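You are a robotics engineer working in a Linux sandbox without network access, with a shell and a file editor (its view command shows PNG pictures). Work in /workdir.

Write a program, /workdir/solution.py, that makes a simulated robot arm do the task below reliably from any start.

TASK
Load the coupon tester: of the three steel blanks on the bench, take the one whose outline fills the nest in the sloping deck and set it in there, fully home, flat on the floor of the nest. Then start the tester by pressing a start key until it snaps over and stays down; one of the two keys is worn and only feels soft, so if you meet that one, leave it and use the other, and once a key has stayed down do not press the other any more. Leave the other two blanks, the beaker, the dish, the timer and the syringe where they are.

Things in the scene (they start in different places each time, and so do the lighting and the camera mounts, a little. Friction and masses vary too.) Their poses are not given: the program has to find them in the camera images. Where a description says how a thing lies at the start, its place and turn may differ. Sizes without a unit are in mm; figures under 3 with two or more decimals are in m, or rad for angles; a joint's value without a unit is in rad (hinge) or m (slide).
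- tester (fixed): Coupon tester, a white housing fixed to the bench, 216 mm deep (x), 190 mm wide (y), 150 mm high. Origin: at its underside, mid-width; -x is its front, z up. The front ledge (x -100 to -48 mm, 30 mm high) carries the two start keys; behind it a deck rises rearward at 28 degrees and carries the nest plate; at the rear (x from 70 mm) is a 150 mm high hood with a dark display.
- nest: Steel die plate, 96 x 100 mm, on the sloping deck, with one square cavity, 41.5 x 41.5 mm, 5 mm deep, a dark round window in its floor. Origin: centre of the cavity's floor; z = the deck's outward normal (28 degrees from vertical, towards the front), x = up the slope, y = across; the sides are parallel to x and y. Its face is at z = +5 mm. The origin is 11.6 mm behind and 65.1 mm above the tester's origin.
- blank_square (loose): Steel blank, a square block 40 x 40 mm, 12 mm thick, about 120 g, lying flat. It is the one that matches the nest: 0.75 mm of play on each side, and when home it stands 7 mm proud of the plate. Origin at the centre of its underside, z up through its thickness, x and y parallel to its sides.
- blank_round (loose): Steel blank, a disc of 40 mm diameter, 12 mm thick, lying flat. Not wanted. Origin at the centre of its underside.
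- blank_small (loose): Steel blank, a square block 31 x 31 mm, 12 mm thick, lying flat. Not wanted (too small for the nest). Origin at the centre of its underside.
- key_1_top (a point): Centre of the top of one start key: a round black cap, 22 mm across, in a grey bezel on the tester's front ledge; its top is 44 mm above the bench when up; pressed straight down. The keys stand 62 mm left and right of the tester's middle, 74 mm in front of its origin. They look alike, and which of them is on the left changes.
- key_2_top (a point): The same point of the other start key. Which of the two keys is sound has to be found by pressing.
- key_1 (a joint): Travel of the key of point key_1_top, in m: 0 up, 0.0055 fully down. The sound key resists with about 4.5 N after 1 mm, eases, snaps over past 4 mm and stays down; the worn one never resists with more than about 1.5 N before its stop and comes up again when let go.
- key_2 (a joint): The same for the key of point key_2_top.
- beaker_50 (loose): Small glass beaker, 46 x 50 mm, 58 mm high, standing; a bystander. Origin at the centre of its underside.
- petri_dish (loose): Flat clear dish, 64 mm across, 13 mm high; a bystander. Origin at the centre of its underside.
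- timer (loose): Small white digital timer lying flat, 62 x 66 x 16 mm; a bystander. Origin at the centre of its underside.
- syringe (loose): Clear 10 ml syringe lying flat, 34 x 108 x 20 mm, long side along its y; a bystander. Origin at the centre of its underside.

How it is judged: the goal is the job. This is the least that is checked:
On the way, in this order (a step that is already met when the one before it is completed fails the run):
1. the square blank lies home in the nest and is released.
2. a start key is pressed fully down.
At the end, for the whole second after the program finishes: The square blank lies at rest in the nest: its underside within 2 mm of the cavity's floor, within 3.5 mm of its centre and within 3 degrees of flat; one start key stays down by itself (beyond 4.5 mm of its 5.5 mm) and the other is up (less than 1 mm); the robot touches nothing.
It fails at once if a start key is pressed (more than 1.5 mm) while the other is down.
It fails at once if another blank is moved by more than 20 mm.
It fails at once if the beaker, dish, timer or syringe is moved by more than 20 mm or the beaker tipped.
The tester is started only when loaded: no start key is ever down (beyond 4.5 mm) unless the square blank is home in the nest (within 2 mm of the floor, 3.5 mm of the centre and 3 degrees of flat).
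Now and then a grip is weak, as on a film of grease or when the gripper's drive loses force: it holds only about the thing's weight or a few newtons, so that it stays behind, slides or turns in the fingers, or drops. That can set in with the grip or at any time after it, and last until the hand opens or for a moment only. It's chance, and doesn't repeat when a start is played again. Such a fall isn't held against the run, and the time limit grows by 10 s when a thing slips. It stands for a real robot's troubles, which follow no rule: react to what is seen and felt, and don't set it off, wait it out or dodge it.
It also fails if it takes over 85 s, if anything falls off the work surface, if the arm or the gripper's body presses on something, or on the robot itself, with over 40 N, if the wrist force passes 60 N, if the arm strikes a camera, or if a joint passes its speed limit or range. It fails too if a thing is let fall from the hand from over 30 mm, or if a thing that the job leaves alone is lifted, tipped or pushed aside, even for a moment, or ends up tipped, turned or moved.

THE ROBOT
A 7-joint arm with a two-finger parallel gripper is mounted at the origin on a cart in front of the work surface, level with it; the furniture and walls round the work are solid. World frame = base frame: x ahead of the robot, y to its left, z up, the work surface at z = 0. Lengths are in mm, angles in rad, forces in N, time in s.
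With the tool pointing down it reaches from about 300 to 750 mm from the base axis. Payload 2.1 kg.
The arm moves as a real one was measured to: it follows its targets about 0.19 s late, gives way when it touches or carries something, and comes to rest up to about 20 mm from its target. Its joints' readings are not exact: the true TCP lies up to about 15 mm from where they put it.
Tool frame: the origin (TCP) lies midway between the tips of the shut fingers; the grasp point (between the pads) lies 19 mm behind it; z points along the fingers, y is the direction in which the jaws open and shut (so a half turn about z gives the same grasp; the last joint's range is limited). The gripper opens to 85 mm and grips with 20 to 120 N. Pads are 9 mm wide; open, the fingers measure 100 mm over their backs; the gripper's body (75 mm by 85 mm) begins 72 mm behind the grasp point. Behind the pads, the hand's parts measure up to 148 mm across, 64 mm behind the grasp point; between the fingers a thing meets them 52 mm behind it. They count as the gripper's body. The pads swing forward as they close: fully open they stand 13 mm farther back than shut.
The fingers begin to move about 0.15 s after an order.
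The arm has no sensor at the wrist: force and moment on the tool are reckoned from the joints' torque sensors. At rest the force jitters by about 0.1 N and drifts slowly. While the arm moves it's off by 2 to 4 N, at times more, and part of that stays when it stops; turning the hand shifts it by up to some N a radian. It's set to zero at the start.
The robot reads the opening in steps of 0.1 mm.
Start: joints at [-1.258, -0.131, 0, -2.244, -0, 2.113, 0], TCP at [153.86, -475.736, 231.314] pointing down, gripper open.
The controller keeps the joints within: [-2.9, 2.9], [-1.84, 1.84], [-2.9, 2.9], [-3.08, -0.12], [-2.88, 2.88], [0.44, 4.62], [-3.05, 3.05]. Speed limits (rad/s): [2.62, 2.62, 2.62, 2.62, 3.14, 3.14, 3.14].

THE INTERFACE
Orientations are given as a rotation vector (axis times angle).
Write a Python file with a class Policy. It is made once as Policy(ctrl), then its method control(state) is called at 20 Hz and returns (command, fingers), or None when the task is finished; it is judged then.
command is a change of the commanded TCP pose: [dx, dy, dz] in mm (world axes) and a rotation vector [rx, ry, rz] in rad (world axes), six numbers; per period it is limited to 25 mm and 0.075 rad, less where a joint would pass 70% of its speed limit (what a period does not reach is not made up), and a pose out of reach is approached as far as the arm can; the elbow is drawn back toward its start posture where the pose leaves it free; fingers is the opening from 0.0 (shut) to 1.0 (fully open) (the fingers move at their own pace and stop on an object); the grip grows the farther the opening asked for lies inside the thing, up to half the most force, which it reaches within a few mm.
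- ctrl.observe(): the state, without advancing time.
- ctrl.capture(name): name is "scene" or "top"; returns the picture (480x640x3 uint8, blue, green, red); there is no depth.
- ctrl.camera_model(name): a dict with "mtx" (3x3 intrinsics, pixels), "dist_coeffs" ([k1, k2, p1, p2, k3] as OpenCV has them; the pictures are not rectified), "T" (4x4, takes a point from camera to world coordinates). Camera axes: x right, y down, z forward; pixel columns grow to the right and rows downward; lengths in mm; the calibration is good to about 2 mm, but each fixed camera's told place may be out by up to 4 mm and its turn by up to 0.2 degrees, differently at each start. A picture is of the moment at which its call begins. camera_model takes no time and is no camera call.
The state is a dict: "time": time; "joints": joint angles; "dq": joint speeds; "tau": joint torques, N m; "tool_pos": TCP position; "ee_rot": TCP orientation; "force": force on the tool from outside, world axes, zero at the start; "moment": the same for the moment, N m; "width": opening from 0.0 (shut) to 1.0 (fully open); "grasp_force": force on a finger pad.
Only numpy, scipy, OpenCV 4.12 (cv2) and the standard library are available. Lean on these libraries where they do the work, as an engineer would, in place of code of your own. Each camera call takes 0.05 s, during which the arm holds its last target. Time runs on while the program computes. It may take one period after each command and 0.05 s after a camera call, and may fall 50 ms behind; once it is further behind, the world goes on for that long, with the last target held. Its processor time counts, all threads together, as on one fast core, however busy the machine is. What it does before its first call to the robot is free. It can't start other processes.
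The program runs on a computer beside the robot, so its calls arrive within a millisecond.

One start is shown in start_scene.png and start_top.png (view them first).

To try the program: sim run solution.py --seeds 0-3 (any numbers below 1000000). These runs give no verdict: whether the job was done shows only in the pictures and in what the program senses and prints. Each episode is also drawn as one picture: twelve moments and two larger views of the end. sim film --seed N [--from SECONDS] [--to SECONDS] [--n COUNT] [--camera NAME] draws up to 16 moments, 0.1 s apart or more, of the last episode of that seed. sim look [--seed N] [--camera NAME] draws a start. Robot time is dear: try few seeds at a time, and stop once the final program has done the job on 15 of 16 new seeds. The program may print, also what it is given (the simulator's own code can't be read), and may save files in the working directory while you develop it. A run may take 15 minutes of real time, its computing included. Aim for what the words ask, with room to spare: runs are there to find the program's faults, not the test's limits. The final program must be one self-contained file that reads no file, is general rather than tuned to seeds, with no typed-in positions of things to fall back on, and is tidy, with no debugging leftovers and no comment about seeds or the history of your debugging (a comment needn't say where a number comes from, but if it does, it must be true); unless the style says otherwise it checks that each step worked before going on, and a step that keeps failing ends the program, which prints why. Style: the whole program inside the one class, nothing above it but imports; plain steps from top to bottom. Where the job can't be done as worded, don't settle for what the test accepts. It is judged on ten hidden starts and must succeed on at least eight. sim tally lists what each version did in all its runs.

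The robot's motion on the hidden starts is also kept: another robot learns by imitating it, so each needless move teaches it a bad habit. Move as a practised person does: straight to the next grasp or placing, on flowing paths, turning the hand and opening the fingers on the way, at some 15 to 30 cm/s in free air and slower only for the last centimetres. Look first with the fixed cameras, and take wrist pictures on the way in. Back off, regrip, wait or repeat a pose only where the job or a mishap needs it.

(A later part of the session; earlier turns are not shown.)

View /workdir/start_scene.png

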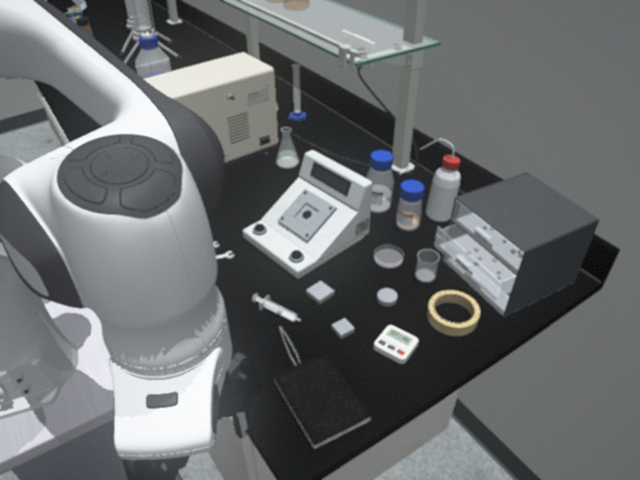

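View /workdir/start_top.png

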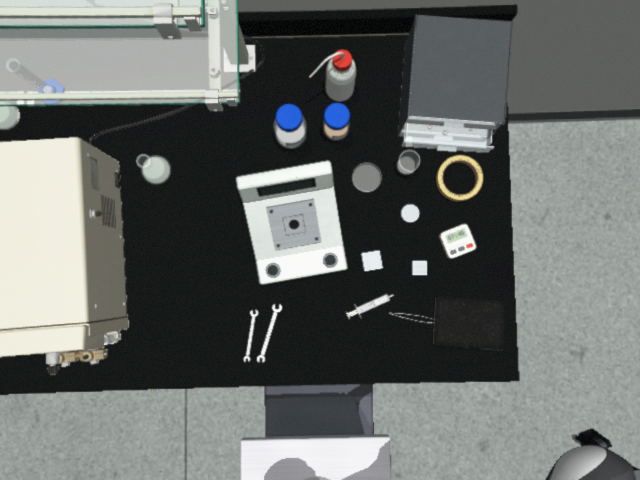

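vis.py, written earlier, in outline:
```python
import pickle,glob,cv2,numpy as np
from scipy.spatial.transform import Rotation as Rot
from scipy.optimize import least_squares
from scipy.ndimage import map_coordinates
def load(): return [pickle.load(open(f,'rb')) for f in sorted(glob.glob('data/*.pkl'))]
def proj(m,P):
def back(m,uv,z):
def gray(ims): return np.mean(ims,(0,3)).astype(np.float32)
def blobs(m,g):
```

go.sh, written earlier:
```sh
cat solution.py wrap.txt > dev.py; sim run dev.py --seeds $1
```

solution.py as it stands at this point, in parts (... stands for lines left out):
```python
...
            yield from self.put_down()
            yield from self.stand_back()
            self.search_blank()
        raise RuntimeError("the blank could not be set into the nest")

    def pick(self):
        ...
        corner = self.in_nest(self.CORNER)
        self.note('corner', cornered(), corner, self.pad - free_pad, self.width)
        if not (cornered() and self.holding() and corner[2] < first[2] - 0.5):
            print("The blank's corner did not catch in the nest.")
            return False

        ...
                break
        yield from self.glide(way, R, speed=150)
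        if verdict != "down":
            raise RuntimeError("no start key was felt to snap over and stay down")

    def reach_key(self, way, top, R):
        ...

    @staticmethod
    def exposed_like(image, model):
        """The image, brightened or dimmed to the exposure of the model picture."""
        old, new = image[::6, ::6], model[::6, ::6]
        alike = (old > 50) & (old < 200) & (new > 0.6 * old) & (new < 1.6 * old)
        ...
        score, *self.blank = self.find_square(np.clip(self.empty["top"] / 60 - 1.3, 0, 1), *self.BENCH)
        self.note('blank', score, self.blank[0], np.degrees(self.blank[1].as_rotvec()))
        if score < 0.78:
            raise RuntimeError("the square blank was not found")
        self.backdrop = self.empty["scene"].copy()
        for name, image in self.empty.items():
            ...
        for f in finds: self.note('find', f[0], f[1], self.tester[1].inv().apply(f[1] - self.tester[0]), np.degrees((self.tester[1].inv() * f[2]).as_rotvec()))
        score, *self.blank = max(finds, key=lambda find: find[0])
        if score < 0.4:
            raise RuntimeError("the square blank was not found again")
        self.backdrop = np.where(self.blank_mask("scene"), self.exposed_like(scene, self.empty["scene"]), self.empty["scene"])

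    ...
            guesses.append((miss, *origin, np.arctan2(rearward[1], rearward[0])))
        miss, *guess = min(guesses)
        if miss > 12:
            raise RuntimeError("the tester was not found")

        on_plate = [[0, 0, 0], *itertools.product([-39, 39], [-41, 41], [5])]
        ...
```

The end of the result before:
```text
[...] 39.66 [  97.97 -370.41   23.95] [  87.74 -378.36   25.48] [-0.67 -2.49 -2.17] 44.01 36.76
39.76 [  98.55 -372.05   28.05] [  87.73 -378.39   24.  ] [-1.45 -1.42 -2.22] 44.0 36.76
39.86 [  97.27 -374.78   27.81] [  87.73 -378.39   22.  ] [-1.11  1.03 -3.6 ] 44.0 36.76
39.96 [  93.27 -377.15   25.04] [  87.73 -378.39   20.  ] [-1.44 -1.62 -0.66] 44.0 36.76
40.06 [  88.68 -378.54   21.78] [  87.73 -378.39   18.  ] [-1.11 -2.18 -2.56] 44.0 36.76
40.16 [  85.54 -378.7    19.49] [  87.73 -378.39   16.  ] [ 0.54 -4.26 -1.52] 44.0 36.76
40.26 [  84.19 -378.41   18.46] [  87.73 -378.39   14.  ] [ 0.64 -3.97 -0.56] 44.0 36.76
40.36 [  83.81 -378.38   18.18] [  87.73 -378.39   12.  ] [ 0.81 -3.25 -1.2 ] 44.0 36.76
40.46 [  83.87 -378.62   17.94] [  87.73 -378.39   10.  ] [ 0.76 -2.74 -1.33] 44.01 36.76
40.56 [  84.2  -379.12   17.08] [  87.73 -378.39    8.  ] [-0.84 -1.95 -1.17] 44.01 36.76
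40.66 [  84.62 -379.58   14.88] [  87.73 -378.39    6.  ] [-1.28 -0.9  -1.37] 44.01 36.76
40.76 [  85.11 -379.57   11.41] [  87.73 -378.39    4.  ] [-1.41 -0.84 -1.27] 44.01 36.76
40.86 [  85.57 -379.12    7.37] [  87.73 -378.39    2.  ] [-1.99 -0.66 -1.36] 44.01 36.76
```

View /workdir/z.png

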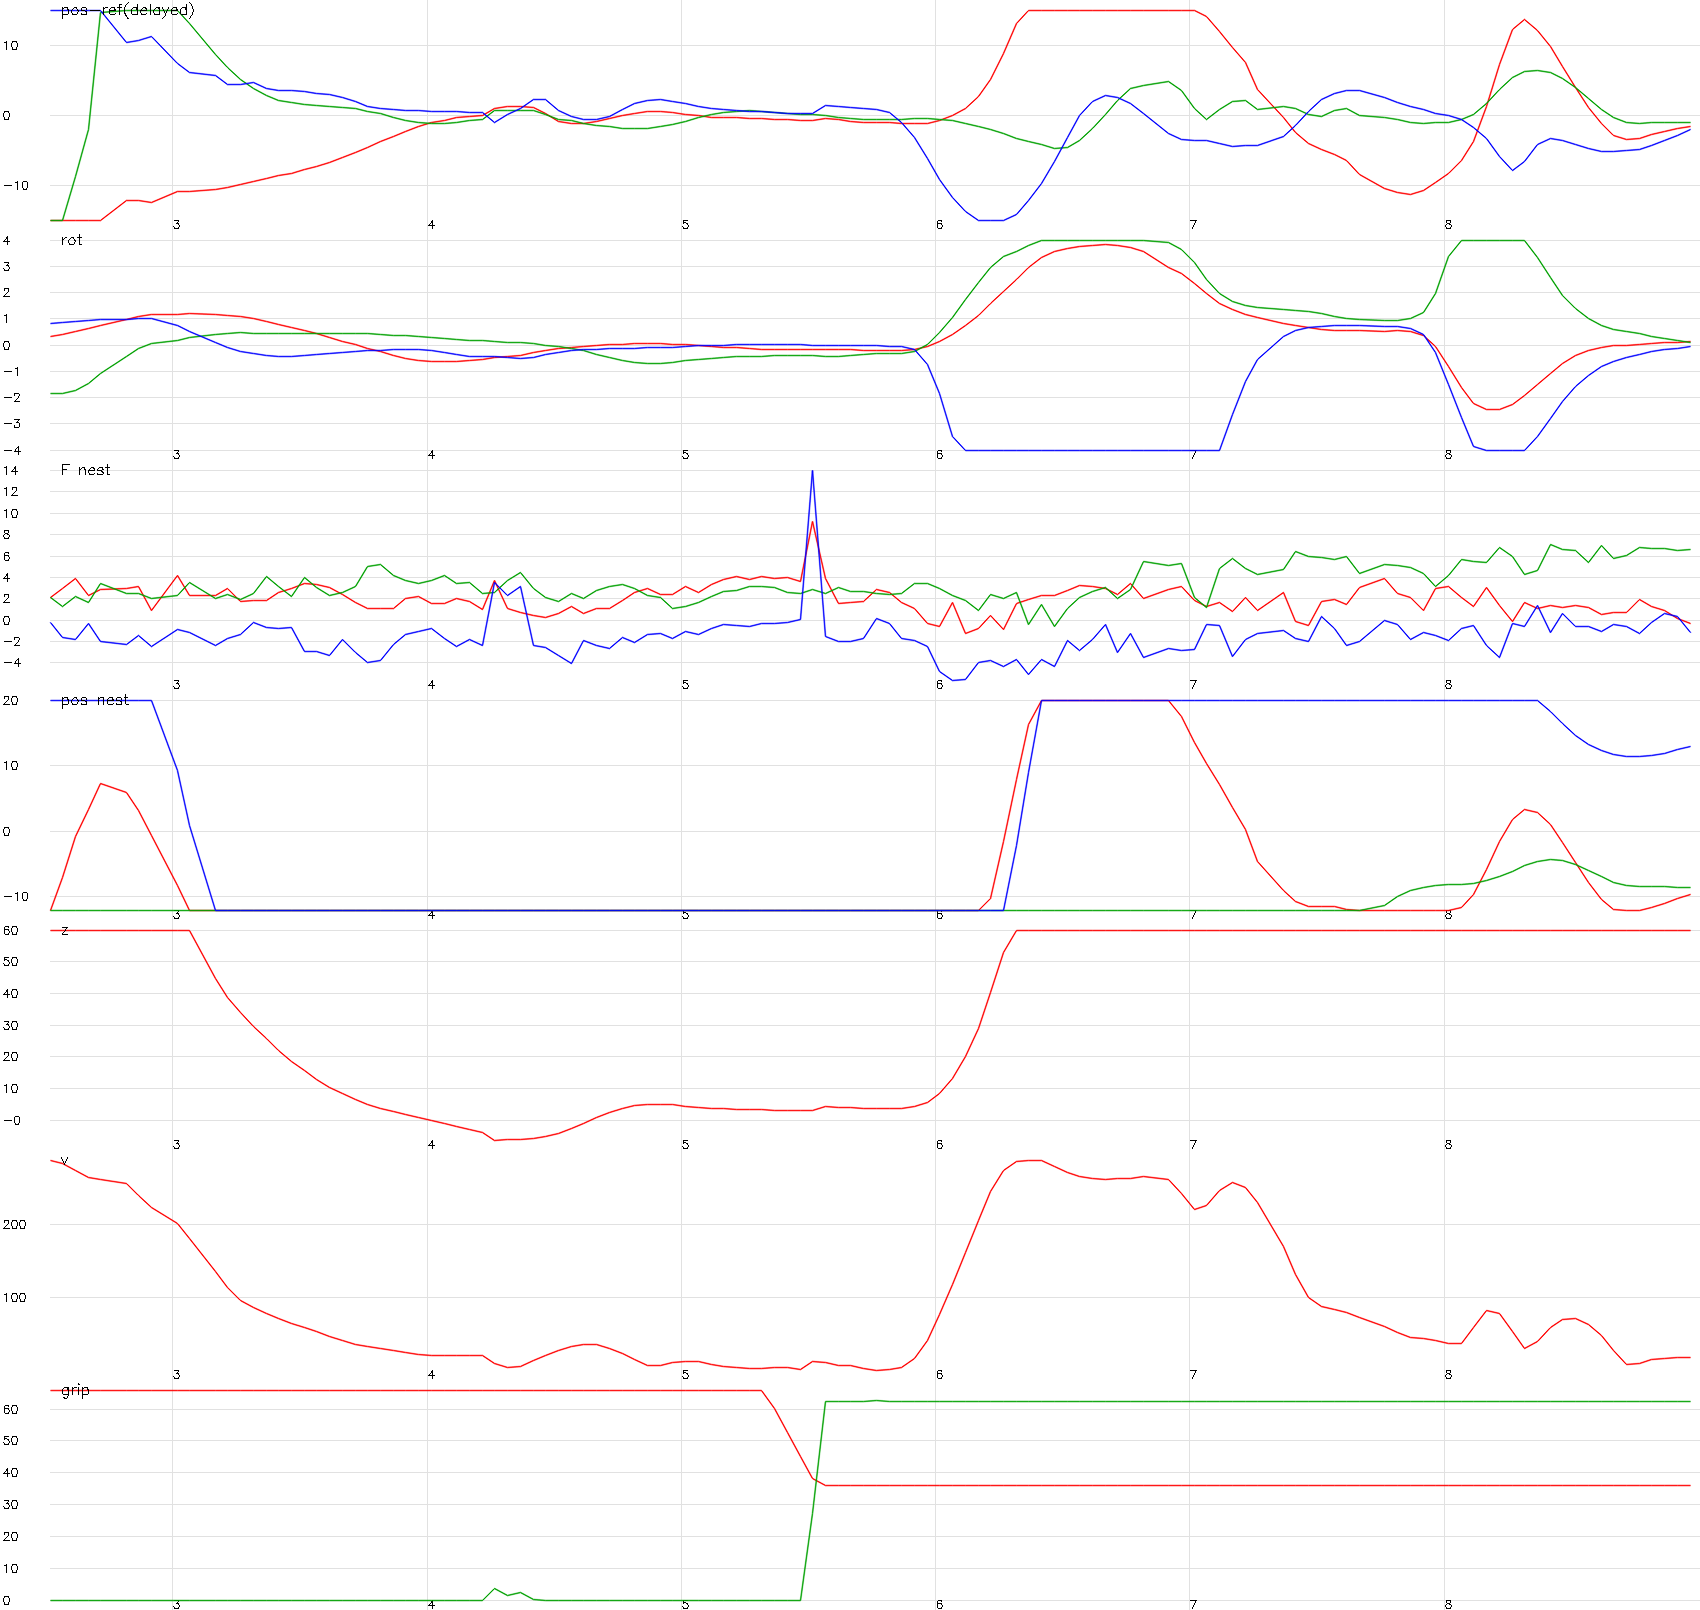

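```bash
cd /workdir; cat > solution.py <<'E'
import itertools

import cv2
import numpy as np
from scipy.ndimage import map_coordinates
from scipy.optimize import least_squares
from scipy.spatial.transform import Rotation as Rot


class Policy:
    """Sets the square blank into the tester's nest, then starts the tester. Units: mm, rad, N, s.

    The steps are generators: each `yield` lets one control period pass. They move `self.ref`, the
    wanted TCP pose in the cameras' world, and `command` makes the arm follow it. A pose of a thing
    is a pair (origin, rotation).
    """

    DT = 0.05
    LAG = 0.23
    UP = np.array([0.0, 0, 1])
    DOWN = Rot.from_rotvec([np.pi, 0, 0])
    LOOKOUT = np.array([310.0, -30, 240])           # here the hand is out of the cameras' way
    BENCH = np.zeros(3), Rot.identity(), (320, 780), (-460, 400)    # the surface within reach

    # In the tester's frame; the key nearer to the blanks comes first.
    NEST = np.array([11.6, 0, 65.1])
    SLOPE = Rot.from_rotvec([0, -np.radians(28), 0])
    KEYS = np.array([[-74.0, -62, 44], [-74.0, 62, 44]])

    # In the blank's frame. The hand leans so that the wrist is not stretched straight at the nest.
    GRIP = Rot.from_rotvec([0, np.radians(10), 0]) * DOWN
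    GRIP_HEIGHT = 4.0                               # leaves the blank's lower part free for the cavity
    CORNER = np.array([20.0, 20, 0])                # goes into the cavity first
    WAY_IN = np.array([0.2, 0.4, -0.89])
    OPEN, SQUEEZE = 66.0, 25.0

    # What a pixel of the drawn hand shows.
    BEHIND, DARK, LIGHT, IGNORE, FACE, SIDE_X, SIDE_Y = range(7)

    def __init__(self, ctrl):
        self.ctrl = ctrl
        state = ctrl.observe()
        self.history = [state] * 12
        self.sense(state)
        # True TCP minus the arm's reading of it, and the covariance of that estimate.
        self.offset, self.doubt = np.array([0, 0, -4.0]), np.diag([8.0, 8.0, 2.5]) ** 2
        self.learnt_at = self.read, self.rot
        self.opening, self.in_hand, self.grip_width = self.width, None, None
        self.sent, self.sent_rot, self.goal = self.read, self.rot, self.read
        self.ref_rot, self.rot_bias, self.climb, self.leaning = self.rot, np.zeros(3), 0.0, False
        self.restart()
        self.steps = self.job()

    def control(self, state):
        self.sense(state)
        try:
            next(self.steps)
        except StopIteration:
            return None
        except RuntimeError as reason:
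            print("Stopped:", reason)
            return None
        return self.command(), self.opening / 85

    def note(self, *a): pass  # DEV

    # ------------------------------------------------------------------ the job

    def job(self):
        self.survey()
        yield from self.load()
        yield from self.start_tester()

    def load(self):
        """Pick the blank and seat it. After a mishap it goes back to the bench for a fresh grip."""
        spot = self.blank[0], self.best_grasp(*self.blank)
        yield from self.reach_blank()
        for _ in range(7):
            on_bench = not self.over_tester(self.blank[0])
            carried = (yield from self.grip()) and on_bench and (yield from self.carry())
            if carried and (yield from self.seat()):
                yield from self.let_go()
                return
            between_fingers = yield from self.put_down(*spot)
            if carried or not (on_bench and between_fingers):
                yield from self.stand_back()
                self.search_blank()
                yield from self.reach_blank()
        raise RuntimeError("the blank could not be set into the nest")

    def reach_blank(self):
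        """Lower the open fingers on both sides of the blank until their tips feel what it lies on."""
        centre, frame = self.blank = self.blank[0], self.best_grasp(*self.blank)
        normal, R = frame.apply(self.UP), frame * self.GRIP
        self.opening = self.OPEN
        low = centre + normal * 11 + R.apply(self.UP) * self.setback(self.OPEN)
        looks, seen = [140, 100, 65], False
        for _ in self.glide([low + normal * 190, low + normal * 170, low], R, turning=(0, 0.7), end_speed=18):
            if looks and np.linalg.norm(self.pos - centre) < looks[0]:
                looks.pop(0)
                seen |= self.sight_hand()
            if not (looks or seen):
                raise RuntimeError("the fingers were not seen above the blank")
            yield
        margin = 3 * np.sqrt(self.doubt[2, 2])
        touched = yield from self.feel(-normal, 18, 17 + margin, lambda: self.pad > 0.4)
        tips = self.box([-4.5, 4.5], [-self.OPEN / 2 - 7, self.OPEN / 2 + 7], [-self.setback(self.OPEN)])
        height = ((self.pos + self.rot.apply(tips) - centre) @ normal).min() + 0.5
        self.grip_height = self.GRIP_HEIGHT
        if touched and abs(height) < margin and not self.over_tester(centre):
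            self.learn(normal[None], [-height], 0.3)
        elif touched:
            self.grip_height = max(self.GRIP_HEIGHT, height + 1)
        self.note('touch', touched, height, self.offset)  # DEV
        self.restart()

    def grip(self):
        """Rise to the gripping height and close. True if the blank is held firmly."""
        centre, frame = self.blank
        normal, R = frame.apply(self.UP), frame * self.GRIP
        target = centre + normal * self.grip_height + R.apply(self.UP) * self.setback(40)
        yield from self.glide([target], R, speed=45)
        yield from self.wait(1.0, lambda: abs((self.pos - target) @ normal) < 0.9 and abs(self.velocity @ normal) < 8)
        self.opening = self.SQUEEZE
        yield from self.wait(0.6, lambda: self.pad > 50)
        yield
        self.note('grip', frame.inv().apply(self.pos - centre), self.rot.inv().apply(centre - self.pos), self.width, self.pad)  # DEV
        if self.pad < 50 or not 33 < self.width < 42:
            print("The grip is not firm.")
            return False
        self.in_hand = self.rot.inv().apply(centre - self.pos) * [1, 0, 1]
        self.grip_width, self.backdrop = self.width, self.empty["scene"]
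        return True

    def carry(self):
        """Bring the blank over the nest, tilted so that one corner points into the cavity."""
        origin, frame = self.nest
        tilt = frame * Rot.from_euler("xy", [-5, 10], degrees=True)
        R, way_in = tilt * self.GRIP, frame.apply(self.WAY_IN)
        entry = origin + frame.apply([15, 14, 5]) - tilt.apply(self.CORNER) - R.apply(self.in_hand)
        way = [*self.round_the_hood(self.ref), entry - way_in * 90, entry - way_in * 7]
        looks = [170, 70, 30]
        for _ in self.glide(way, R, speed=260, turning=(0.08, 0.8), end_speed=15):
            if not self.holding():
                print("The grip gave way while carrying.")
                return False
            if looks and np.linalg.norm(self.pos - entry) < looks[0] and self.pos[2] > entry[2]:
                looks.pop(0)
                self.sight_hand()
            yield
        return True

    def seat(self):
        """Slide the low corner into the cavity's corner, then lay the blank flat. True if it is home."""
        frame = self.nest[1]
        normal, free_pad = frame.apply(self.UP), self.pad

        def touching():
            return (self.force - self.force_before) @ normal > 4 or abs(self.pad - free_pad) > 0.15

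        def cornered():
            still = np.linalg.norm(self.read - self.history[-5]["tool_pos"]) < 0.4
            return still and frame.inv().apply(zero - self.force)[:2].min() > 4.5

        yield from self.feel(frame.apply(self.WAY_IN), 15, 28, touching)
        zero, first = self.force_before, self.in_nest(self.CORNER)
        self.note('contact', first)  # DEV
        for _ in self.wait(2.5, cornered):
            if np.abs(self.in_nest(self.CORNER) - first).max() > 22 or not self.holding():
                break
            self.lean(frame.apply([7, 7, -4]), zero)
            yield
        corner = self.in_nest(self.CORNER)
        self.note('corner', cornered(), corner, self.pad - free_pad, self.width)  # DEV
        if not (cornered() and self.holding() and corner[2] < 3):
            print("The blank's corner did not catch in the nest.")
            return False

        tilted = self.ref_rot
        swing = (frame * self.GRIP * tilted.inv()).as_rotvec()
        for share in self.ease(np.arange(1, 21) / 20):
            self.ref_rot = Rot.from_rotvec(swing * share) * tilted
            self.lean(frame.apply([6 - 2 * share, 6 - 4 * share, -4 - 4 * share]), zero)
            yield
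        for _ in self.wait(0.7):
            self.lean(frame.apply([0, 0, -8]), zero)
            yield

        # Home: the fingertips have come down on the plate, or the middle lies as deep as the corner did.
        sunk = self.pad > free_pad + 1.8 or self.in_nest([0, 0, 0])[2] < corner[2] + 2.5
        self.note('flat', self.in_nest([0, 0, 0]), self.in_nest([0, 0, 0])[2] - corner[2], self.pad - free_pad, self.width)  # DEV
        home = sunk and self.holding()
        for _ in self.wait(0.3):
            self.lean(np.zeros(3), zero)
            yield
        if not home:
            print("The blank was not felt to go home.")
        return home

    def let_go(self):
        self.opening, self.in_hand = 56.0, None
        for _ in self.wait(0.8, lambda: self.width > 52):
            self.leaning = True
            yield
        if self.width < 45:
            raise RuntimeError("the fingers did not open")
        self.restart()

    def put_down(self, centre, frame):
        """Set down what the fingers still hold. True if it now lies on the bench between them."""
        def filled():
            return self.width > self.SQUEEZE + 5

        at_nest = self.in_hand is not None and np.linalg.norm(self.in_nest([0, 0, 0])) < 22
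        if self.in_hand is None or at_nest and self.pad < 50:
            lying = filled() and self.width < 42 and not at_nest
            yield from self.let_go()
            return lying

        if at_nest:
            self.restart()
        self.speed = 0.0
        if self.over_tester(self.ref) or np.linalg.norm((self.ref - centre)[:2]) > 50:
            way = [np.r_[self.ref[:2], 160], *self.round_the_hood(centre)[::-1], centre + self.UP * 16]
        else:
            way = [np.r_[centre[:2], self.ref[2]], np.r_[centre[:2], min(self.ref[2], 17) - 1]]
        for _ in self.glide(way, frame * self.GRIP, speed=220, turning=(0.1, 0.8), end_speed=20):
            if not filled():
                break
            yield
        landed = yield from self.feel(-self.UP, 20, 35, lambda: not filled() or self.blocked())
        if not filled():
            self.opening, self.in_hand = self.OPEN, None
            return False
        self.blank = (self.pos + self.rot.apply(self.in_hand)) * [1, 1, 0], frame
        self.note('put', landed, self.pos, self.blank[0], self.force - self.force_before)  # DEV
        self.restart()
        yield from self.let_go()
        return landed

    def stand_back(self):
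        lifted = self.ref - self.rot.apply(self.UP) * 120
        way = [lifted, np.r_[lifted[:2], self.LOOKOUT[2]], self.LOOKOUT]
        yield from self.glide(way, self.turn(-0.8) * self.DOWN, turning=(0.2, 1), end_speed=60)
        yield from self.wait(0.1)

    def start_tester(self):
        """Press one key, and the other only if the first was felt to be the worn one."""
        origin, frame = self.tester
        R = frame * self.DOWN
        away = self.ref + self.nest[1].apply(self.UP) * 70
        for top in origin + frame.apply(self.KEYS):
            for _ in range(3):
                yield from self.reach_key(away, top, R)
                verdict = yield from self.press()
                away = top + self.UP * 55
                if verdict != "unclear":
                    break
            if verdict != "worn":
                break
        yield from self.glide([away], R, speed=150, end_speed=60)
        yield from self.wait(0.3)
        if verdict != "down":
            raise RuntimeError("no start key was felt to snap over and stay down")

    def reach_key(self, away, top, R):
        start, looks = self.pos, [45, 25]
        way = [away, top + self.UP * 65, top + self.UP * 7]
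        for _ in self.glide(way, R, speed=220, turning=(0.15, 0.8), end_speed=12):
            if np.linalg.norm(self.pos - start) > 22:
                self.opening = 0.0
            if looks and np.linalg.norm(self.pos - top) < looks[0] and self.width < 1:
                looks.pop(0)
                self.sight_hand()
            yield

    def press(self):
        """Press the key under the shut fingers to its stop and ease off: "down", "worn" or "unclear".

        Each pad bears half of the key's force.
        """
        yield from self.feel(-self.UP, 12, 22, lambda: self.pad > 0.1)
        touch, resistance = self.pos[2], 0.0
        for _ in self.feel(-self.UP, 12, 25, lambda: self.pad > 3.2):
            if 0.4 < touch - self.pos[2] < 3.5:
                resistance = max(resistance, 2 * self.pad)
            yield
        bottom, push_back = self.pos[2], []
        self.restart()
        for _ in self.feel(self.UP, 20, 20, lambda: self.pos[2] > bottom + 3.5):
            if self.pos[2] > bottom + 1.2:
                push_back.append(2 * self.pad)
            yield
        self.note('pressed', touch - 44, touch - bottom, resistance, np.array(push_back), self.offset)  # DEV
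        snapped, came_up = resistance > 3, np.median(push_back + [2 * self.pad]) > 0.2
        if touch - bottom < 4.3 or snapped == came_up:
            return "unclear"
        return "down" if snapped else "worn"

    # ------------------------------------------------------------------ geometry

    def holding(self):
        """The grip is firm, and unchanged: a blank that slides in the soft pads alters the width."""
        return self.pad > 50 and abs(self.width - self.grip_width) < 0.45

    def blocked(self):
        """Something under the hand is bearing it up."""
        return (self.force - self.force_before)[2] > 3.5 and self.velocity[2] > -8 and self.ref[2] < self.pos[2] - 3

    def in_nest(self, point):
        """Where a point of the held blank is, in the nest's frame."""
        origin, frame = self.nest
        return frame.inv().apply(self.pos + self.rot.apply(self.in_hand + self.GRIP.inv().apply(point)) - origin)

    def in_tester(self, points):
        return self.tester[1].inv().apply(points - self.tester[0])

    def over_tester(self, point):
        x, y, _ = self.in_tester(point)
        return -105 < x < 120 and abs(y) < 100

    def round_the_hood(self, spot):
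        """Control points that lead from a spot on the bench up and over the low part of the deck."""
        x, y, _ = self.in_tester(spot)
        return [np.r_[spot[:2], 130], self.tester[0] + self.tester[1].apply([min(x, 60 - 1.5 * x), y, 150])]

    def best_grasp(self, centre, frame):
        """Of the blank's four equal frames, one that leaves the hand room and needs little turning."""
        cam = self.cams["top"]
        free = cv2.distanceTransform(np.uint8(self.empty["top"] < 100), cv2.DIST_L2, 5)
        free *= cam["T"][2, 3] / cam["mtx"][0, 0]
        fingers = np.vstack([self.box([-5, 5], [-41, -33, 33, 41], [-7]), self.box([-12, 12], [-52, 52], [-55])])
        body = np.vstack([self.box([-20, 20], [-74, 74], [-85, -130]), self.box([-38, 38], [-35, 35], [-95, -150])])

        def merit(option):
            points = centre + (option * self.GRIP).apply(np.vstack([fingers, body]))
            local = self.in_tester(points)
            x, y, z = local.T
            if self.over_tester(centre):
                to_keys = np.linalg.norm(local[:, None] - self.KEYS, axis=2).min() - 17
                room, liked = min(to_keys, np.maximum(60 - x, z - 150).min()), self.tester[1]
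            else:
                beside = np.hypot(np.maximum(np.abs(x - 8) - 108, 0), np.maximum(np.abs(y) - 95, 0))
                above = z - np.interp(x, [-48, 50, 55], [45, 90, 150])
                pixels = self.project(cam, points[:len(fingers)] * [1, 1, 0.4])
                to_clutter = map_coordinates(free, pixels.T[::-1], order=1).min()
                room, liked = min(to_clutter, np.maximum(beside, above).min()), self.turn(-0.6)
            return min(room, 18) - 9 * (option * liked.inv()).magnitude()

        return max((frame * self.turn(k * np.pi / 2) for k in range(4)), key=merit)

    @staticmethod
    def setback(width):
        """How far the fingertips stand behind the TCP at an opening."""
        return np.interp(width, [0, 20, 40, 50, 68, 85], [0, 0.1, 1.6, 3.2, 7.5, 13])

    @staticmethod
    def box(x, y, z):
        return np.array(list(itertools.product(x, y, z)), float)

    @staticmethod
    def turn(yaw):
        return Rot.from_rotvec([0, 0, yaw])

    @staticmethod
    def limit(vector, length):
        return vector * min(1.0, length / (np.linalg.norm(vector) + 1e-12))

    @staticmethod
    def ease(share):
        share = np.clip(share, 0, 1)
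        return share * share * (3 - 2 * share)

    # ------------------------------------------------------------------ moving

    def sense(self, state):
        self.now, self.read, self.rot = state["time"], state["tool_pos"], Rot.from_rotvec(state["ee_rot"])
        self.width, self.force, self.pad = state["width"] * 85, state["force"], state["grasp_force"]
        last = self.history[-1]
        self.velocity = (self.read - last["tool_pos"]) / max(self.now - last["time"], self.DT)
        self.history = self.history[1:] + [state]
        self.force_before = np.mean([past["force"] for past in self.history[2:9]], 0)

    @property
    def pos(self):
        return self.read + self.offset

    def command(self):
        """Follow the reference: sag and joint friction are fed forward, the rest is integrated when slow."""
        self.eased_offset = self.eased_offset + self.limit(self.offset - self.eased_offset, 2.0)
        wanted = self.ref - self.eased_offset
        self.trail = self.trail[-12:] + [(self.ctrl.observe()["time"], wanted, self.ref_rot)]
        times = [time for time, _, _ in self.trail]
        errors = [np.r_[p - self.read, (R * self.rot.inv()).as_rotvec()] for _, p, R in self.trail]
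        error = np.array([np.interp(self.now - self.LAG + self.DT / 2, times, e) for e in np.transpose(errors)])
        calm = 1 / (1 + (max(self.speed, np.linalg.norm(self.velocity)) / 70) ** 4)
        self.rot_bias += self.DT * (2.5 * calm * error[3:] - 2 * (1 - calm) * self.rot_bias)
        self.rot_bias = self.limit(self.rot_bias, 0.06)
        if not self.leaning:
            step = self.ref - self.last_ref
            if np.linalg.norm(step) > 0.2:
                self.climb += 0.6 * (step[2] / np.linalg.norm(step) - self.climb)
            outward = np.r_[self.read[:2], 0] / np.linalg.norm(self.read[:2])
            ahead = 4.2 * self.UP + self.climb * (3.5 * self.UP - 7 * outward)
            self.bias = self.limit(self.bias + 3 * self.DT * (calm * error[:3] - (1 - calm) * self.bias), 25)
            self.goal = wanted + ahead + self.bias + 0.3 * calm * self.limit(error[:3], 8)
        self.leaning, self.last_ref = False, self.ref
        move = self.limit(self.goal - self.sent, 24)
        turn = self.limit((Rot.from_rotvec(self.rot_bias) * self.ref_rot * self.sent_rot.inv()).as_rotvec(), 0.07)
        self.sent, self.sent_rot = self.sent + move, Rot.from_rotvec(turn) * self.sent_rot
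        return np.r_[move, turn]

    def restart(self):
        """After a contact: take the reference back to where the hand is."""
        self.ref = self.last_ref = self.pos
        self.eased_offset, self.bias, self.speed = self.offset, np.zeros(3), 0.0
        self.trail = [(self.now, self.read, self.rot)]

    def glide(self, points, R, speed=290, end_speed=0, turning=(0, 1)):
        """Move along the Bezier curve of the points, turning to R over the given share of the way."""
        curve = np.array([self.ref, *points], float)[:, None].repeat(200, 1)
        u = np.linspace(0, 1, 200)[:, None]
        while len(curve) > 1:
            curve = curve[:-1] * (1 - u) + curve[1:] * u
        curve = curve[0]
        arc = np.r_[0, np.cumsum(np.linalg.norm(np.diff(curve, axis=0), axis=1) + 1e-6)]
        left, first = arc[-1] - arc, self.ref_rot
        swing = (R * first.inv()).as_rotvec()
        share = self.ease((arc / arc[-1] - turning[0]) / (turning[1] - turning[0]))
        pace = np.min([np.minimum(speed, 1.1 / (np.gradient(share, arc) * np.linalg.norm(swing) + 1e-9)),
                       np.sqrt(self.speed ** 2 + 2 * 600 * arc),
                       np.sqrt(end_speed ** 2 + 2 * 350 * left),
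                       max(end_speed, 30) + 3 * left], 0)
        times = np.r_[0, np.cumsum(2 * np.diff(arc) / (pace[1:] + pace[:-1]))]
        time, before = 0.0, self.now - self.DT
        while time < times[-1]:
            time, before = time + min(self.now - before, 1.5 * self.DT), self.now
            self.ref = np.array([np.interp(time, times, axis) for axis in curve.T])
            self.ref_rot = Rot.from_rotvec(swing * np.interp(time, times, share)) * first
            self.speed = np.interp(time, times, pace)
            yield

    def feel(self, direction, speed, distance, met):
        """Creep along a direction until met() holds; False if it has not within the distance."""
        self.speed = speed
        for _ in range(round(distance / speed / self.DT)):
            if met():
                return True
            self.ref = self.ref + direction * speed * self.DT
            yield
        return False

    def lean(self, push, zero):
        """For this period, give way to forces so as to press with `push`; `zero` is the unloaded reading."""
        self.leaning, self.speed = True, 0.0
        self.goal = self.goal + self.limit(4.0 * (push + self.force - zero), 35) * self.DT

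    def wait(self, seconds, done=lambda: False):
        end, self.speed = self.now + seconds, 0.0
        while self.now < end - 1e-6 and not done():
            yield

    # ------------------------------------------------------------------ seeing

    def survey(self):
        """Find the tester and the square blank, and keep pictures of the scene without that blank."""
        self.cams = {name: self.ctrl.camera_model(name) for name in ("top", "scene")}
        self.empty = {name: self.picture(name) for name in self.cams}
        self.locate_tester()
        score, *self.blank = self.find_square(np.clip(self.empty["top"] / 60 - 1.3, 0, 1), *self.BENCH)
        self.note('blank', score, self.blank[0], np.degrees(self.blank[1].as_rotvec()))  # DEV
        if score < 0.78:
            raise RuntimeError("the square blank was not found")
        self.backdrop = self.empty["scene"].copy()
        for name, image in self.empty.items():
            covered = self.blank_mask(name)
            image[covered] = np.percentile(image[covered], 10)

    def locate_tester(self):
        """Find the tester by its keys and window, then fit its pose and bring the two cameras to agree."""
        cam = self.cams["top"]
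        outlines, tree = cv2.findContours(np.uint8(self.empty["top"] > 125), cv2.RETR_CCOMP, cv2.CHAIN_APPROX_NONE)
        holes = [outline[:, 0].mean(0) for outline, node in zip(outlines, tree[0])
                 if node[3] >= 0 and 40 < cv2.contourArea(outline) < 260]
        if len(holes) < 3:
            raise RuntimeError("the tester was not found")
        windows = self.unproject(cam, holes, self.NEST[2])[:, :2]
        guesses = []
        for left, right in itertools.permutations(self.unproject(cam, holes, 42)[:, :2], 2):
            span = np.linalg.norm(left - right)
            rearward = np.array([left[1] - right[1], right[0] - left[0]]) / span
            origin = (left + right) / 2 + 74 * rearward
            miss = abs(span - 124) + np.linalg.norm(windows - origin - self.NEST[0] * rearward, axis=1).min()
            guesses.append((miss, *origin, np.arctan2(rearward[1], rearward[0])))
        miss, *guess = min(guesses)
        if miss > 12:
            raise RuntimeError("the tester was not found")

        # The window, the plate's four screws and, for the top camera only, the keys.
        on_plate = np.vstack([np.zeros(3), self.box([-39, 39], [-41, 41], [5])])
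        marks = np.vstack([self.SLOPE.apply(on_plate) + self.NEST, self.KEYS - [0, 0, 3]])
        marks, radii = {"top": marks, "scene": marks[:5]}, [11, 4, 4, 4, 4, 11, 11]

        def placed(pose, name):
            return self.turn(pose[2]).apply(marks[name]) + [*pose[:2], 0]

        def corrected(x):
            cams = {}
            for name, change in zip(marks, x[3:].reshape(2, 6)):
                T = self.cams[name]["T"].copy()
                T[:3, 3] += change[:3]
                T[:3, :3] = Rot.from_rotvec(change[3:] / 1000).as_matrix() @ T[:3, :3]
                cams[name] = dict(self.cams[name], T=T)
            return cams

        def misfit(x):
            parts = [self.project(cam, placed(x, name)) - seen[name] for name, cam in corrected(x).items()]
            return np.r_[np.vstack(parts).ravel() / 0.2, x[3:] / 2.2]

        seen = {name: self.dark_spots(name, placed(guess, name), radii) for name in marks}
        x = least_squares(misfit, np.r_[guess, np.zeros(12)], loss="soft_l1", ftol=1e-4, x_scale="jac").x
        self.cams = corrected(x)
        self.tester = origin, frame = np.array([*x[:2], 0]), self.turn(x[2])
        self.nest = origin + frame.apply(self.NEST), frame * self.SLOPE
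        self.note('tester', x[:3], np.abs(misfit(x)).max())  # DEV

    def dark_spots(self, name, points, radii):
        """Pixel centres of round dark marks that lie near the given world points."""
        cam, image = self.cams[name], self.empty[name]
        darkness = cv2.GaussianBlur(cv2.morphologyEx(image, cv2.MORPH_BLACKHAT, np.ones((15, 15))), (0, 0), 1)
        tries = self.project(cam, points) + np.mgrid[-10:11, -10:11].reshape(2, -1).T[:, None]
        spots = tries[np.sqrt(map_coordinates(darkness, tries.T[::-1], order=1)).sum(0).argmax()]
        y, x = np.mgrid[-8:9, -8:9]
        for spot, point, radius in zip(spots, points, radii):
            radius = radius * cam["mtx"][0, 0] / np.linalg.norm(point - cam["T"][:3, 3]) + 1
            inside, around = np.hypot(x, y) <= radius, np.hypot(x, y) <= radius + 2
            for _ in range(4):
                patch = cv2.getRectSubPix(image, (17, 17), tuple(spot))
                level = 0.4 * patch[inside].min() + 0.6 * np.percentile(patch[around], 80)
                weight = np.clip(level - patch, 1e-6, None) * inside
                spot += np.array([(weight * x).sum(), (weight * y).sum()]) / weight.sum()
        return spots

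    def search_blank(self):
        """Find a lost blank by what has changed. It slides off the deck, so it is in the nest, on the
        ledge or on the bench."""
        top, scene = self.picture("top"), self.picture("scene")
        before = self.exposed_like(self.empty["top"], top)
        change = cv2.GaussianBlur(np.abs(top - before), (0, 0), 0.7)
        _, labels, stats, _ = cv2.connectedComponentsWithStats(np.uint8(change > np.where(before < 100, 50, 5)))
        changed = np.float32(stats[labels, cv2.CC_STAT_AREA] < 1500)
        filled = cv2.morphologyEx(changed, cv2.MORPH_CLOSE, cv2.getStructuringElement(cv2.MORPH_ELLIPSE, (19, 19)))
        self._ch = changed  # DEV
        window = self.project(self.cams["top"], self.nest[0])
        if cv2.getRectSubPix(top - before, (7, 7), tuple(window)).mean() > 30:
            finds = [self.find_square(filled, *self.nest, (-20, 20), (-20, 20))]
        else:
            finds = [self.find_square(filled, self.tester[0] + self.UP * 30, self.tester[1], (-98, -50), (-92, 92))]
            on_bench = self.find_square(changed, *self.BENCH)
            if not self.over_tester(on_bench[1]):
                finds.append(on_bench)
        score, *self.blank = max(finds, key=lambda find: find[0])
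        self.note('find', score, self.blank[0], self.in_tester(self.blank[0]), np.degrees((self.tester[1].inv() * self.blank[1]).as_rotvec()))  # DEV
        if score < 0.3:
            raise RuntimeError("the square blank was not found again")
        scene = self.exposed_like(scene, self.empty["scene"])
        self.backdrop = np.where(self.blank_mask("scene"), scene, self.empty["scene"])

    def find_square(self, evidence, origin, frame, x_range, y_range):
        """Score (at best 1) and pose of the blank on a surface that best fits a 0..1 map of the top picture."""
        def search(x_range, y_range, step, yaws):
            xs, ys, reach = (np.arange(low - 36, high + 36 + step / 2, step) for low, high in (x_range, y_range, (0, 0)))
            x, y = np.meshgrid(xs, ys)
            points = origin + frame.apply(np.c_[x.ravel(), y.ravel(), np.full(x.size, 12)])
            pixels = np.float32(self.project(self.cams["top"], points)).reshape(*x.shape, 2)
            plan = cv2.remap(evidence, pixels, None, cv2.INTER_LINEAR)
            u, v = np.meshgrid(reach, reach)
            results = []
            for yaw in yaws:
                out = np.maximum(np.abs(u * np.cos(yaw) + v * np.sin(yaw)), np.abs(v * np.cos(yaw) - u * np.sin(yaw)))
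                inside = np.clip((21 - out) / 3, 0, 1) * (u * u + v * v + 50)
                ring = np.clip(np.minimum(out - 20.5, 28 - out) / 3, 0, 1)
                scores = cv2.matchTemplate(plan, np.float32(inside / inside.sum() - ring / ring.sum()), cv2.TM_CCORR)
                _, score, _, (col, row) = cv2.minMaxLoc(scores)
                results.append((score, x_range[0] + col * step, y_range[0] + row * step, yaw))
            return max(results)

        _, x, y, yaw = search(x_range, y_range, 3, np.radians(np.arange(0, 90, 7.5)))
        score, x, y, yaw = search((x - 4, x + 4), (y - 4, y + 4), 1, yaw + np.radians(np.arange(-7, 8)))
        return score, origin + frame.apply([x, y, 0]), frame * self.turn(yaw)

    def blank_mask(self, name):
        centre, frame = self.blank
        corners = self.project(self.cams[name], centre + frame.apply(self.box([-27, 27], [-27, 27], [-4, 16])))
        mask = np.zeros(self.empty[name].shape, np.uint8)
        return cv2.fillConvexPoly(mask, cv2.convexHull(np.int32(corners.round())), 1) > 0

    def sight_hand(self):
        """Correct the TCP's offset by where the scene camera sees the fingers. True if they were seen."""
        state = self.ctrl.observe()
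        image, cam = self.picture("scene"), self.cams["scene"]
        pos, R = state["tool_pos"] + self.offset, Rot.from_rotvec(state["ee_rot"])
        shift, misfit = self.match(image, self.hand_solids(pos, R, state["width"] * 85), pos - R.apply([0, 0, 12]))
        seen = misfit < 0.15
        if seen:
            self.learn((self.project(cam, pos + np.eye(3)) - self.project(cam, pos)).T, shift, 0.4)
        self.note('sight', pos, shift, misfit * 10, self.offset)  # DEV
        return seen

    def learn(self, slope, surprise, noise):
        """Kalman update of the offset, which wanders with the arm's travel, and mostly sideways."""
        place, rot = self.learnt_at
        moved = np.linalg.norm(self.read - place) + 300 * (self.rot * rot.inv()).magnitude()
        doubt = self.doubt + np.diag([0.04, 0.04, 0.002]) * moved
        gain = doubt @ slope.T @ np.linalg.inv(slope @ doubt @ slope.T + noise ** 2 * np.eye(len(slope)))
        self.offset, self.doubt = self.offset + gain @ surprise, doubt - gain @ slope @ doubt
        self.learnt_at = self.read, self.rot

    def hand_solids(self, pos, R, width):
        """The hand and the held blank as (corners, shade), farthest from the scene camera first."""
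        eye = R.inv().apply(self.cams["scene"]["T"][:3, 3] - pos)
        half = width / 2 if self.in_hand is None else 20
        back = self.setback(2 * half)
        finger = [(4.5, (0, 1), (-46, 0), self.DARK), (4.75, (1, 7.5), (-38, 0), self.LIGHT),
                  (9, (2, 8), (-55, -18), self.LIGHT), (6.5, (8, 14), (-58, -24), self.DARK)]
        solids = [(self.box([-x, x], side * (half + np.array(y)), np.array(z) - back), shade)
                  for side in (-1, 1) for x, y, z, shade in finger]
        if self.in_hand is not None:
            x, y, _ = 20 * np.sign(self.GRIP.apply(eye))
            faces = [(self.box([x], [-20, 20], [0, 12]), self.SIDE_X), (self.box([-20, 20], [y], [0, 12]), self.SIDE_Y),
                     (self.box([-20, 20], [-20, 20], [12]), self.FACE)]
            solids += [(self.in_hand + self.GRIP.inv().apply(corners), shade) for corners, shade in faces]
        solids.sort(key=lambda solid: -abs(solid[0][:, 1].mean() - eye[1]))
        for side in (-1, 1):
            links = [self.box([-14, 14], side * (half + np.array([1, 24])), [-56 - back]),
                     self.box([-18, 18], [side * 5, side * 72], [-115])]
            solids.append((np.vstack(links), self.DARK))
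        solids.append((self.box([-36, 36], [-40, 40], [-200, -100]), self.IGNORE))
        return [(pos + R.apply(corners), shade) for corners, shade in solids]

    def match(self, image, solids, around):
        """Draw the solids over the backdrop; return the pixel shift that fits the image best, and the misfit."""
        cam, backdrop = self.cams["scene"], self.exposed_like(self.backdrop, image)
        size, fine, reach = 53, 4, 9
        corner = np.int32(self.project(cam, around).round()) - size // 2
        labels = np.zeros((size * fine, size * fine), np.uint8)
        for corners, shade in solids:
            pixels = (self.project(cam, corners) - corner + 0.5) * fine - 0.5
            cv2.fillConvexPoly(labels, cv2.convexHull(np.int32(pixels * 16)), shade, shift=4)
        cover = [cv2.resize(np.float32(labels == k), (size, size), interpolation=cv2.INTER_AREA) for k in range(7)]
        cover = cv2.GaussianBlur(np.dstack(cover), (0, 0), 0.9)
        bright = np.uint8(cover[..., [self.LIGHT, self.FACE, self.SIDE_X, self.SIDE_Y]].sum(2) > 0.2)
        rows, cols = np.nonzero(cv2.dilate(bright, None, iterations=3) * (cover[..., self.IGNORE] < 0.05))
        self._dbg = (cover, corner, size, rows, cols)  # DEV
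        cover, rows, cols = cover[rows, cols], rows + corner[1], cols + corner[0]
        greys = np.float32([25, 135, 0, 190, 150, 140])

        def difference(seen, behind, shades):
            # Flattening the bright tones keeps shadows on the white housing from counting for much.
            return np.tanh(seen / 110) - np.tanh((cover[:, self.BEHIND] * behind + cover[:, 1:] @ shades) / 110)

        def misfit(x):
            seen, behind = (map_coordinates(picture, [rows + x[1], cols + x[0]], float, order=3, prefilter=False)
                            for picture in (image, backdrop))
            return np.r_[difference(seen, behind * x[2], greys * x[3:]) / 0.1, (x[2:] - 1) / 0.15]

        shifts = np.mgrid[-reach:reach + 1, -reach:reach + 1].reshape(2, -1).T
        at = np.clip(rows + shifts[:, 1:], 0, image.shape[0] - 1), np.clip(cols + shifts[:, :1], 0, image.shape[1] - 1)
        cost = np.log1p((difference(image[at], 0.9 * backdrop[at], greys) / 0.2) ** 2).sum(1)
        fit = least_squares(misfit, np.r_[shifts[cost.argmin()], np.ones(7)], loss="soft_l1", max_nfev=8, ftol=2e-3)
        self._fit = (fit.x, greys)  # DEV
        return fit.x[:2], 0.1 * np.sqrt(np.mean(fit.fun ** 2))

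    def picture(self, name):
        return self.ctrl.capture(name).mean(2, dtype=np.float32)

    @staticmethod
    def exposed_like(image, model):
        """The image, brightened or dimmed to the exposure of the model picture."""
        old, new = image[::6, ::6], model[::6, ::6]
        alike = (old > 50) & (old < 200) & (new > 0.6 * old) & (new < 1.6 * old)
        return np.minimum(image * np.median(new[alike] / old[alike]), 255)

    @staticmethod
    def project(cam, points):
        """Pixels of world points, with the lens's radial distortion."""
        local = (points - cam["T"][:3, 3]) @ cam["T"][:3, :3]
        flat = local[..., :2] / local[..., 2:]
        r2, (k1, k2, _, _, k3) = (flat ** 2).sum(-1, keepdims=True), cam["dist_coeffs"]
        return flat * (1 + r2 * (k1 + r2 * (k2 + r2 * k3))) * np.diag(cam["mtx"])[:2] + cam["mtx"][:2, 2]

    @staticmethod
    def unproject(cam, pixels, height):
        """World points at a height that show at the pixels."""
        rays = cv2.undistortPoints(np.reshape(pixels, (-1, 1, 2)), cam["mtx"], cam["dist_coeffs"])[:, 0]
        rays = np.c_[rays, np.ones(len(rays))] @ cam["T"][:3, :3].T
        eye = cam["T"][:3, 3]
        return eye + rays * ((height - eye[2]) / rays[:, 2:])
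E
mv solution.py work.py
sed -i "s/def match(s,name,image,\*a,\*\*k):/def match(s,image,*a,**k):/; s/r=super().match(name,image,\*a,\*\*k);/name='scene'; r=super().match(image,*a,**k);/" wrap.txt
echo 'cat work.py wrap.txt $2 > dev.py; sim run dev.py --seeds $1' > go.sh
cat > t2.py <<'E'
# path clearance to the hood over the range of starts
from vis import *; from work import Policy
p=Policy.__new__(Policy); worst=[]
p.tester=(np.zeros(3),Rot.identity())
for x in range(-180,200,20):
  for y in range(-480,-150,20):
    s=np.array([x,y,3.]); e=np.array([0,-6,76.]); w=p.SLOPE.apply(p.WAY_IN)
    c=np.array([s,*p.round_the_hood(s),e-w*90,e-w*7])[:,None].repeat(200,1); u=np.linspace(0,1,200)[:,None]
    while len(c)>1: c=c[:-1]*(1-u)+c[1:]*u
    c=c[0]; hood=np.hypot(np.maximum(70-c[:,0],0),np.maximum(np.abs(c[:,1])-95,0))[c[:,2]<160].min()
    m=(np.abs(c[:,1])<125)&(c[:,1]<-60); deck=(c[m,2]-np.interp(c[m,0]+25,[-48,70],[44,93])).min()
    worst.append((hood,deck,x,y,np.linalg.norm(np.diff(c,axis=0),axis=1).sum()/np.linalg.norm(s-e)))
W=np.array(worst); print(W[W[:,0].argsort()[:12]]); print(W[W[:,1].argsort()[:5]])
E
python3 t2.py; sh go.sh 5,2,4 drop.txt | grep -v sight
```

```text
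[[  56.13   65.83  180.   -160.      1.74]
 [  57.07   63.99  160.   -160.      1.73]
 [  58.19   62.14  140.   -160.      1.72]
 [  59.57   60.3   120.   -160.      1.71]
 [  61.3    58.46  100.   -160.      1.7 ]
 [  63.52   56.62   80.   -160.      1.68]
 [  65.76   54.78   60.   -160.      1.66]
 [  71.59   52.93   40.   -160.      1.64]
 [  74.16   53.08  180.   -340.      1.45]
 [  74.16   55.48  180.   -320.      1.47]
 [  74.16   56.65  180.   -300.      1.5 ]
 [  74.16   57.79  180.   -280.      1.53]]
[[  74.16   39.87   20.   -480.      1.18]
 [  74.16   40.44   40.   -480.      1.18]
 [  74.16   40.58    0.   -480.      1.18]
 [  74.16   40.75   20.   -460.      1.19]
 [  74.16   41.29  -20.   -480.      1.18]]
seed 5: ran (53.77 s, 0.12 s of it while the program computed)
  peaks (forces smoothed over 0.04 s; joint_speed as a share of its limit): {'wrist_N': 15.16, 'joint_speed': 0.45}
  printed:
    0.00 tester [615.36 172.77  -0.11] 3.94
    0.00 blank 0.94 [ 666. -198.    0.] [ 0.  0. 12.]
    4.10 touch True 1.31 [ 2.97 11.9  -4.11]
    5.90 grip [-0.57 -1.13  4.32] [ 1.3  -1.11  4.17] 35.89 62.13
    drop 5 4 8 0
    12.95 find 0.69 [622.95 167.93  63.22] [ 8.07 -4.   63.22] [  0.73 -27.99  -2.94]
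    15.95 touch True 4.93 [-2.41  6.9  -4.62]
    17.65 grip [-0.68  1.16  7.63] [1.99 1.15 7.4 ] 35.89 59.61
    21.20 put True [ 668.32 -198.95    7.69] [ 668.46 -199.58    0.  ] [ 0.77 -0.77  4.39]
    24.05 find 0.88 [ 670. -204.    0.] [  94.97 -368.68    0.  ] [ 0.    0.   22.19]
    27.60 touch True 0.37 [ 2.75 12.08 -4.71]
    29.40 grip [-1.   -1.21  4.69] [ 1.79 -1.19  4.46] 35.89 61.54
    The grip gave way while carrying.
    32.40 find 0.89 [ 679. -204.    0.] [ 103.92 -367.71    0.  ] [ 0.    0.   26.69]
    36.00 touch True 0.05 [ 3.01 12.29 -4.74]
    37.80 grip [-1.12 -1.01  4.72] [ 1.93 -0.98  4.46] 35.75 61.61
    41.55 contact [16.76 15.08 -0.1 ]
    42.45 corner True [24.42 25.84 -2.56] 0.5 35.75
    44.15 flat [ 3.33  8.24 -0.27] 2.29 0.56 35.75
    48.00 pressed -1.51 5.59 1.11 [0.94 0.73] [-0.55 10.74 -5.14]
    51.45 pressed -1.52 5.48 4.55 [0. 0.] [-2.9   9.83 -5.33]
    /workdir/log/r615_172.pkl
seed 2: stopped at 95.01 s: out of time (95.01 s, 0.28 s of it while the program computed)
  peaks (forces smoothed over 0.04 s; joint_speed as a share of its limit): {'wrist_N': 8.2, 'joint_speed': 0.69}
  printed:
    0.00 tester [584.41 174.28  -0.2 ] 7.69
    0.00 blank 0.94 [ 595. -214.    0.] [ 0.  0. 61.]
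    4.01 touch True 1.12 [ 1.19 12.29 -4.21]
    5.81 grip [ 0.54 -2.12  3.91] [ 0.14 -2.1   3.95] 36.04 62.25
    The grip gave way while carrying.
    6.66 put True [ 600.51 -216.14    5.05] [ 600.75 -215.65    0.  ] [-1.79  1.17  4.91]
    7.46 grip [1.1  2.75 4.5 ] [-0.3   2.74  4.63] 35.89 61.93
    drop 10 -28 15 0.4
    15.06 find 0.71 [502.05 175.72  30.  ] [-81. -15.  30.] [ 0.  0. -2.]
    19.01 touch True 5.01 [-3.63 10.96 -4.  ]
    20.76 grip [-1.16  0.4   6.96] [2.34 0.35 6.66] 35.46 61.71
    26.61 put False [ 557.48 -108.17   27.58] [ 556.5  -108.66    0.  ] [-1.11 -1.94 -0.64]
    29.16 find 0.92 [ 556. -118.    0.] [  30.38 -292.08    0.  ] [ 0.    0.   20.99]
    32.81 touch False 395.15 [-3.63 10.96 -4.  ]
    47.51 grip [-382.63  223.95  385.51] [ 372.26 -274.77  362.07] 24.99 0.0
    The grip is not firm.
    49.76 find 0.92 [ 557. -118.    0.] [  31.36 -291.88    0.  ] [ 0.    0.   20.99]
    53.41 touch False 387.82 [-3.63 10.96 -4.  ]
    68.16 grip [-340.55  211.63  391.21] [ 328.61 -258.58  372.78] 24.99 0.0
    The grip is not firm.
    70.31 find 0.92 [ 556. -118.    0.] [  30.38 -292.08    0.  ] [ 0.    0.   20.99]
    73.97 touch False 390.31 [-3.63 10.96 -4.  ]
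    88.12 grip [-329.25  221.64  388.92] [ 326.23 -260.1   367.03] 24.99 0.0
    The grip is not firm.
    90.28 find 0.92 [ 557. -118.    0.] [  31.36 -291.88    0.  ] [ 0.    0.   20.99]
    93.92 touch False 383.85 [-3.63 10.96 -4.  ]
seed 4: ran (62.08 s, 0.07 s of it while the program computed)
  peaks (forces smoothed over 0.04 s; joint_speed as a share of its limit): {'wrist_N': 17.17, 'joint_speed': 0.44}
  printed:
    0.00 tester [608.75 114.11  -0.21] 1.64
    0.00 blank 0.95 [554. -39.   0.] [ 0.  0. 13.]
    4.15 touch True 0.63 [-2.89 11.93 -3.35]
    5.70 grip [-0.69 -2.77  3.99] [ 1.36 -2.77  3.81] 36.04 62.47
    drop -45 -15 20 -0.3
    12.12 find 0.8 [530.81 108.29  30.  ] [-75. -22.  30.] [0.  0.  7.5]
    14.78 touch True 7.71 [-4.73 11.69 -3.53]
    16.48 grip [ 0.15 -0.79 10.37] [ 1.66 -0.75 10.24] 32.41 59.62
    The grip is not firm.
    18.77 find 0.84 [527.87 108.91  30.  ] [-78. -22.  30.] [0. 0. 1.]
    21.68 touch True 5.64 [-5.27 10.92 -3.53]
    23.43 grip [ 0.75 -0.61  7.51] [ 0.57 -0.57  7.53] 35.17 61.43
    26.12 put True [556.14 -40.98   7.43] [555.97 -40.29  -0.  ] [-1.08  0.67  3.64]
    28.48 find 0.89 [553. -35.   0.] [ -23.33 -157.47    0.  ] [ 0.    0.   25.07]
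    31.52 touch True 0.7 [-3.28 11.54 -3.99]
    33.33 grip [-1.98 -1.47  5.36] [ 2.91 -1.44  4.92] 35.75 61.47
    36.48 contact [15.53 15.46  0.98]
    37.52 corner True [24.34 24.97 -1.5 ] 0.4 35.75
    39.23 flat [3.69 7.23 1.16] 2.66 0.2 35.75
    The blank was not felt to go home.
    42.77 put True [557.2  -39.18   4.67] [557.66 -41.11  -0.  ] [-0.03 -1.08  3.92]
    45.17 find 0.9 [557. -40.   0.] [ -18.37 -161.53    0.  ] [ 0.    0.   24.07]
    48.27 touch True -0.34 [-3.41 11.19 -3.6 ]
    50.08 grip [-1.8  -1.93  4.95] [ 2.66 -1.89  4.57] 35.89 61.6
    53.23 contact [15.2  15.43  1.47]
    54.33 corner True [24.15 25.87 -1.11] 0.4 35.89
    56.02 flat [3.56 8.21 1.29] 2.41 0.51 35.89
    59.92 pressed -0.31 5.81 4.62 [0. 0. 0.] [-5.12 10.79 -3.72]
    /workdir/log/r608_114.pkl
seed 2 drawn, picture: /workdir/pics/film_41_2.png
seed 4 drawn, picture: /workdir/pics/film_41_4.png
seed 5 drawn, picture: /workdir/pics/film_41_5.png
3 run
```

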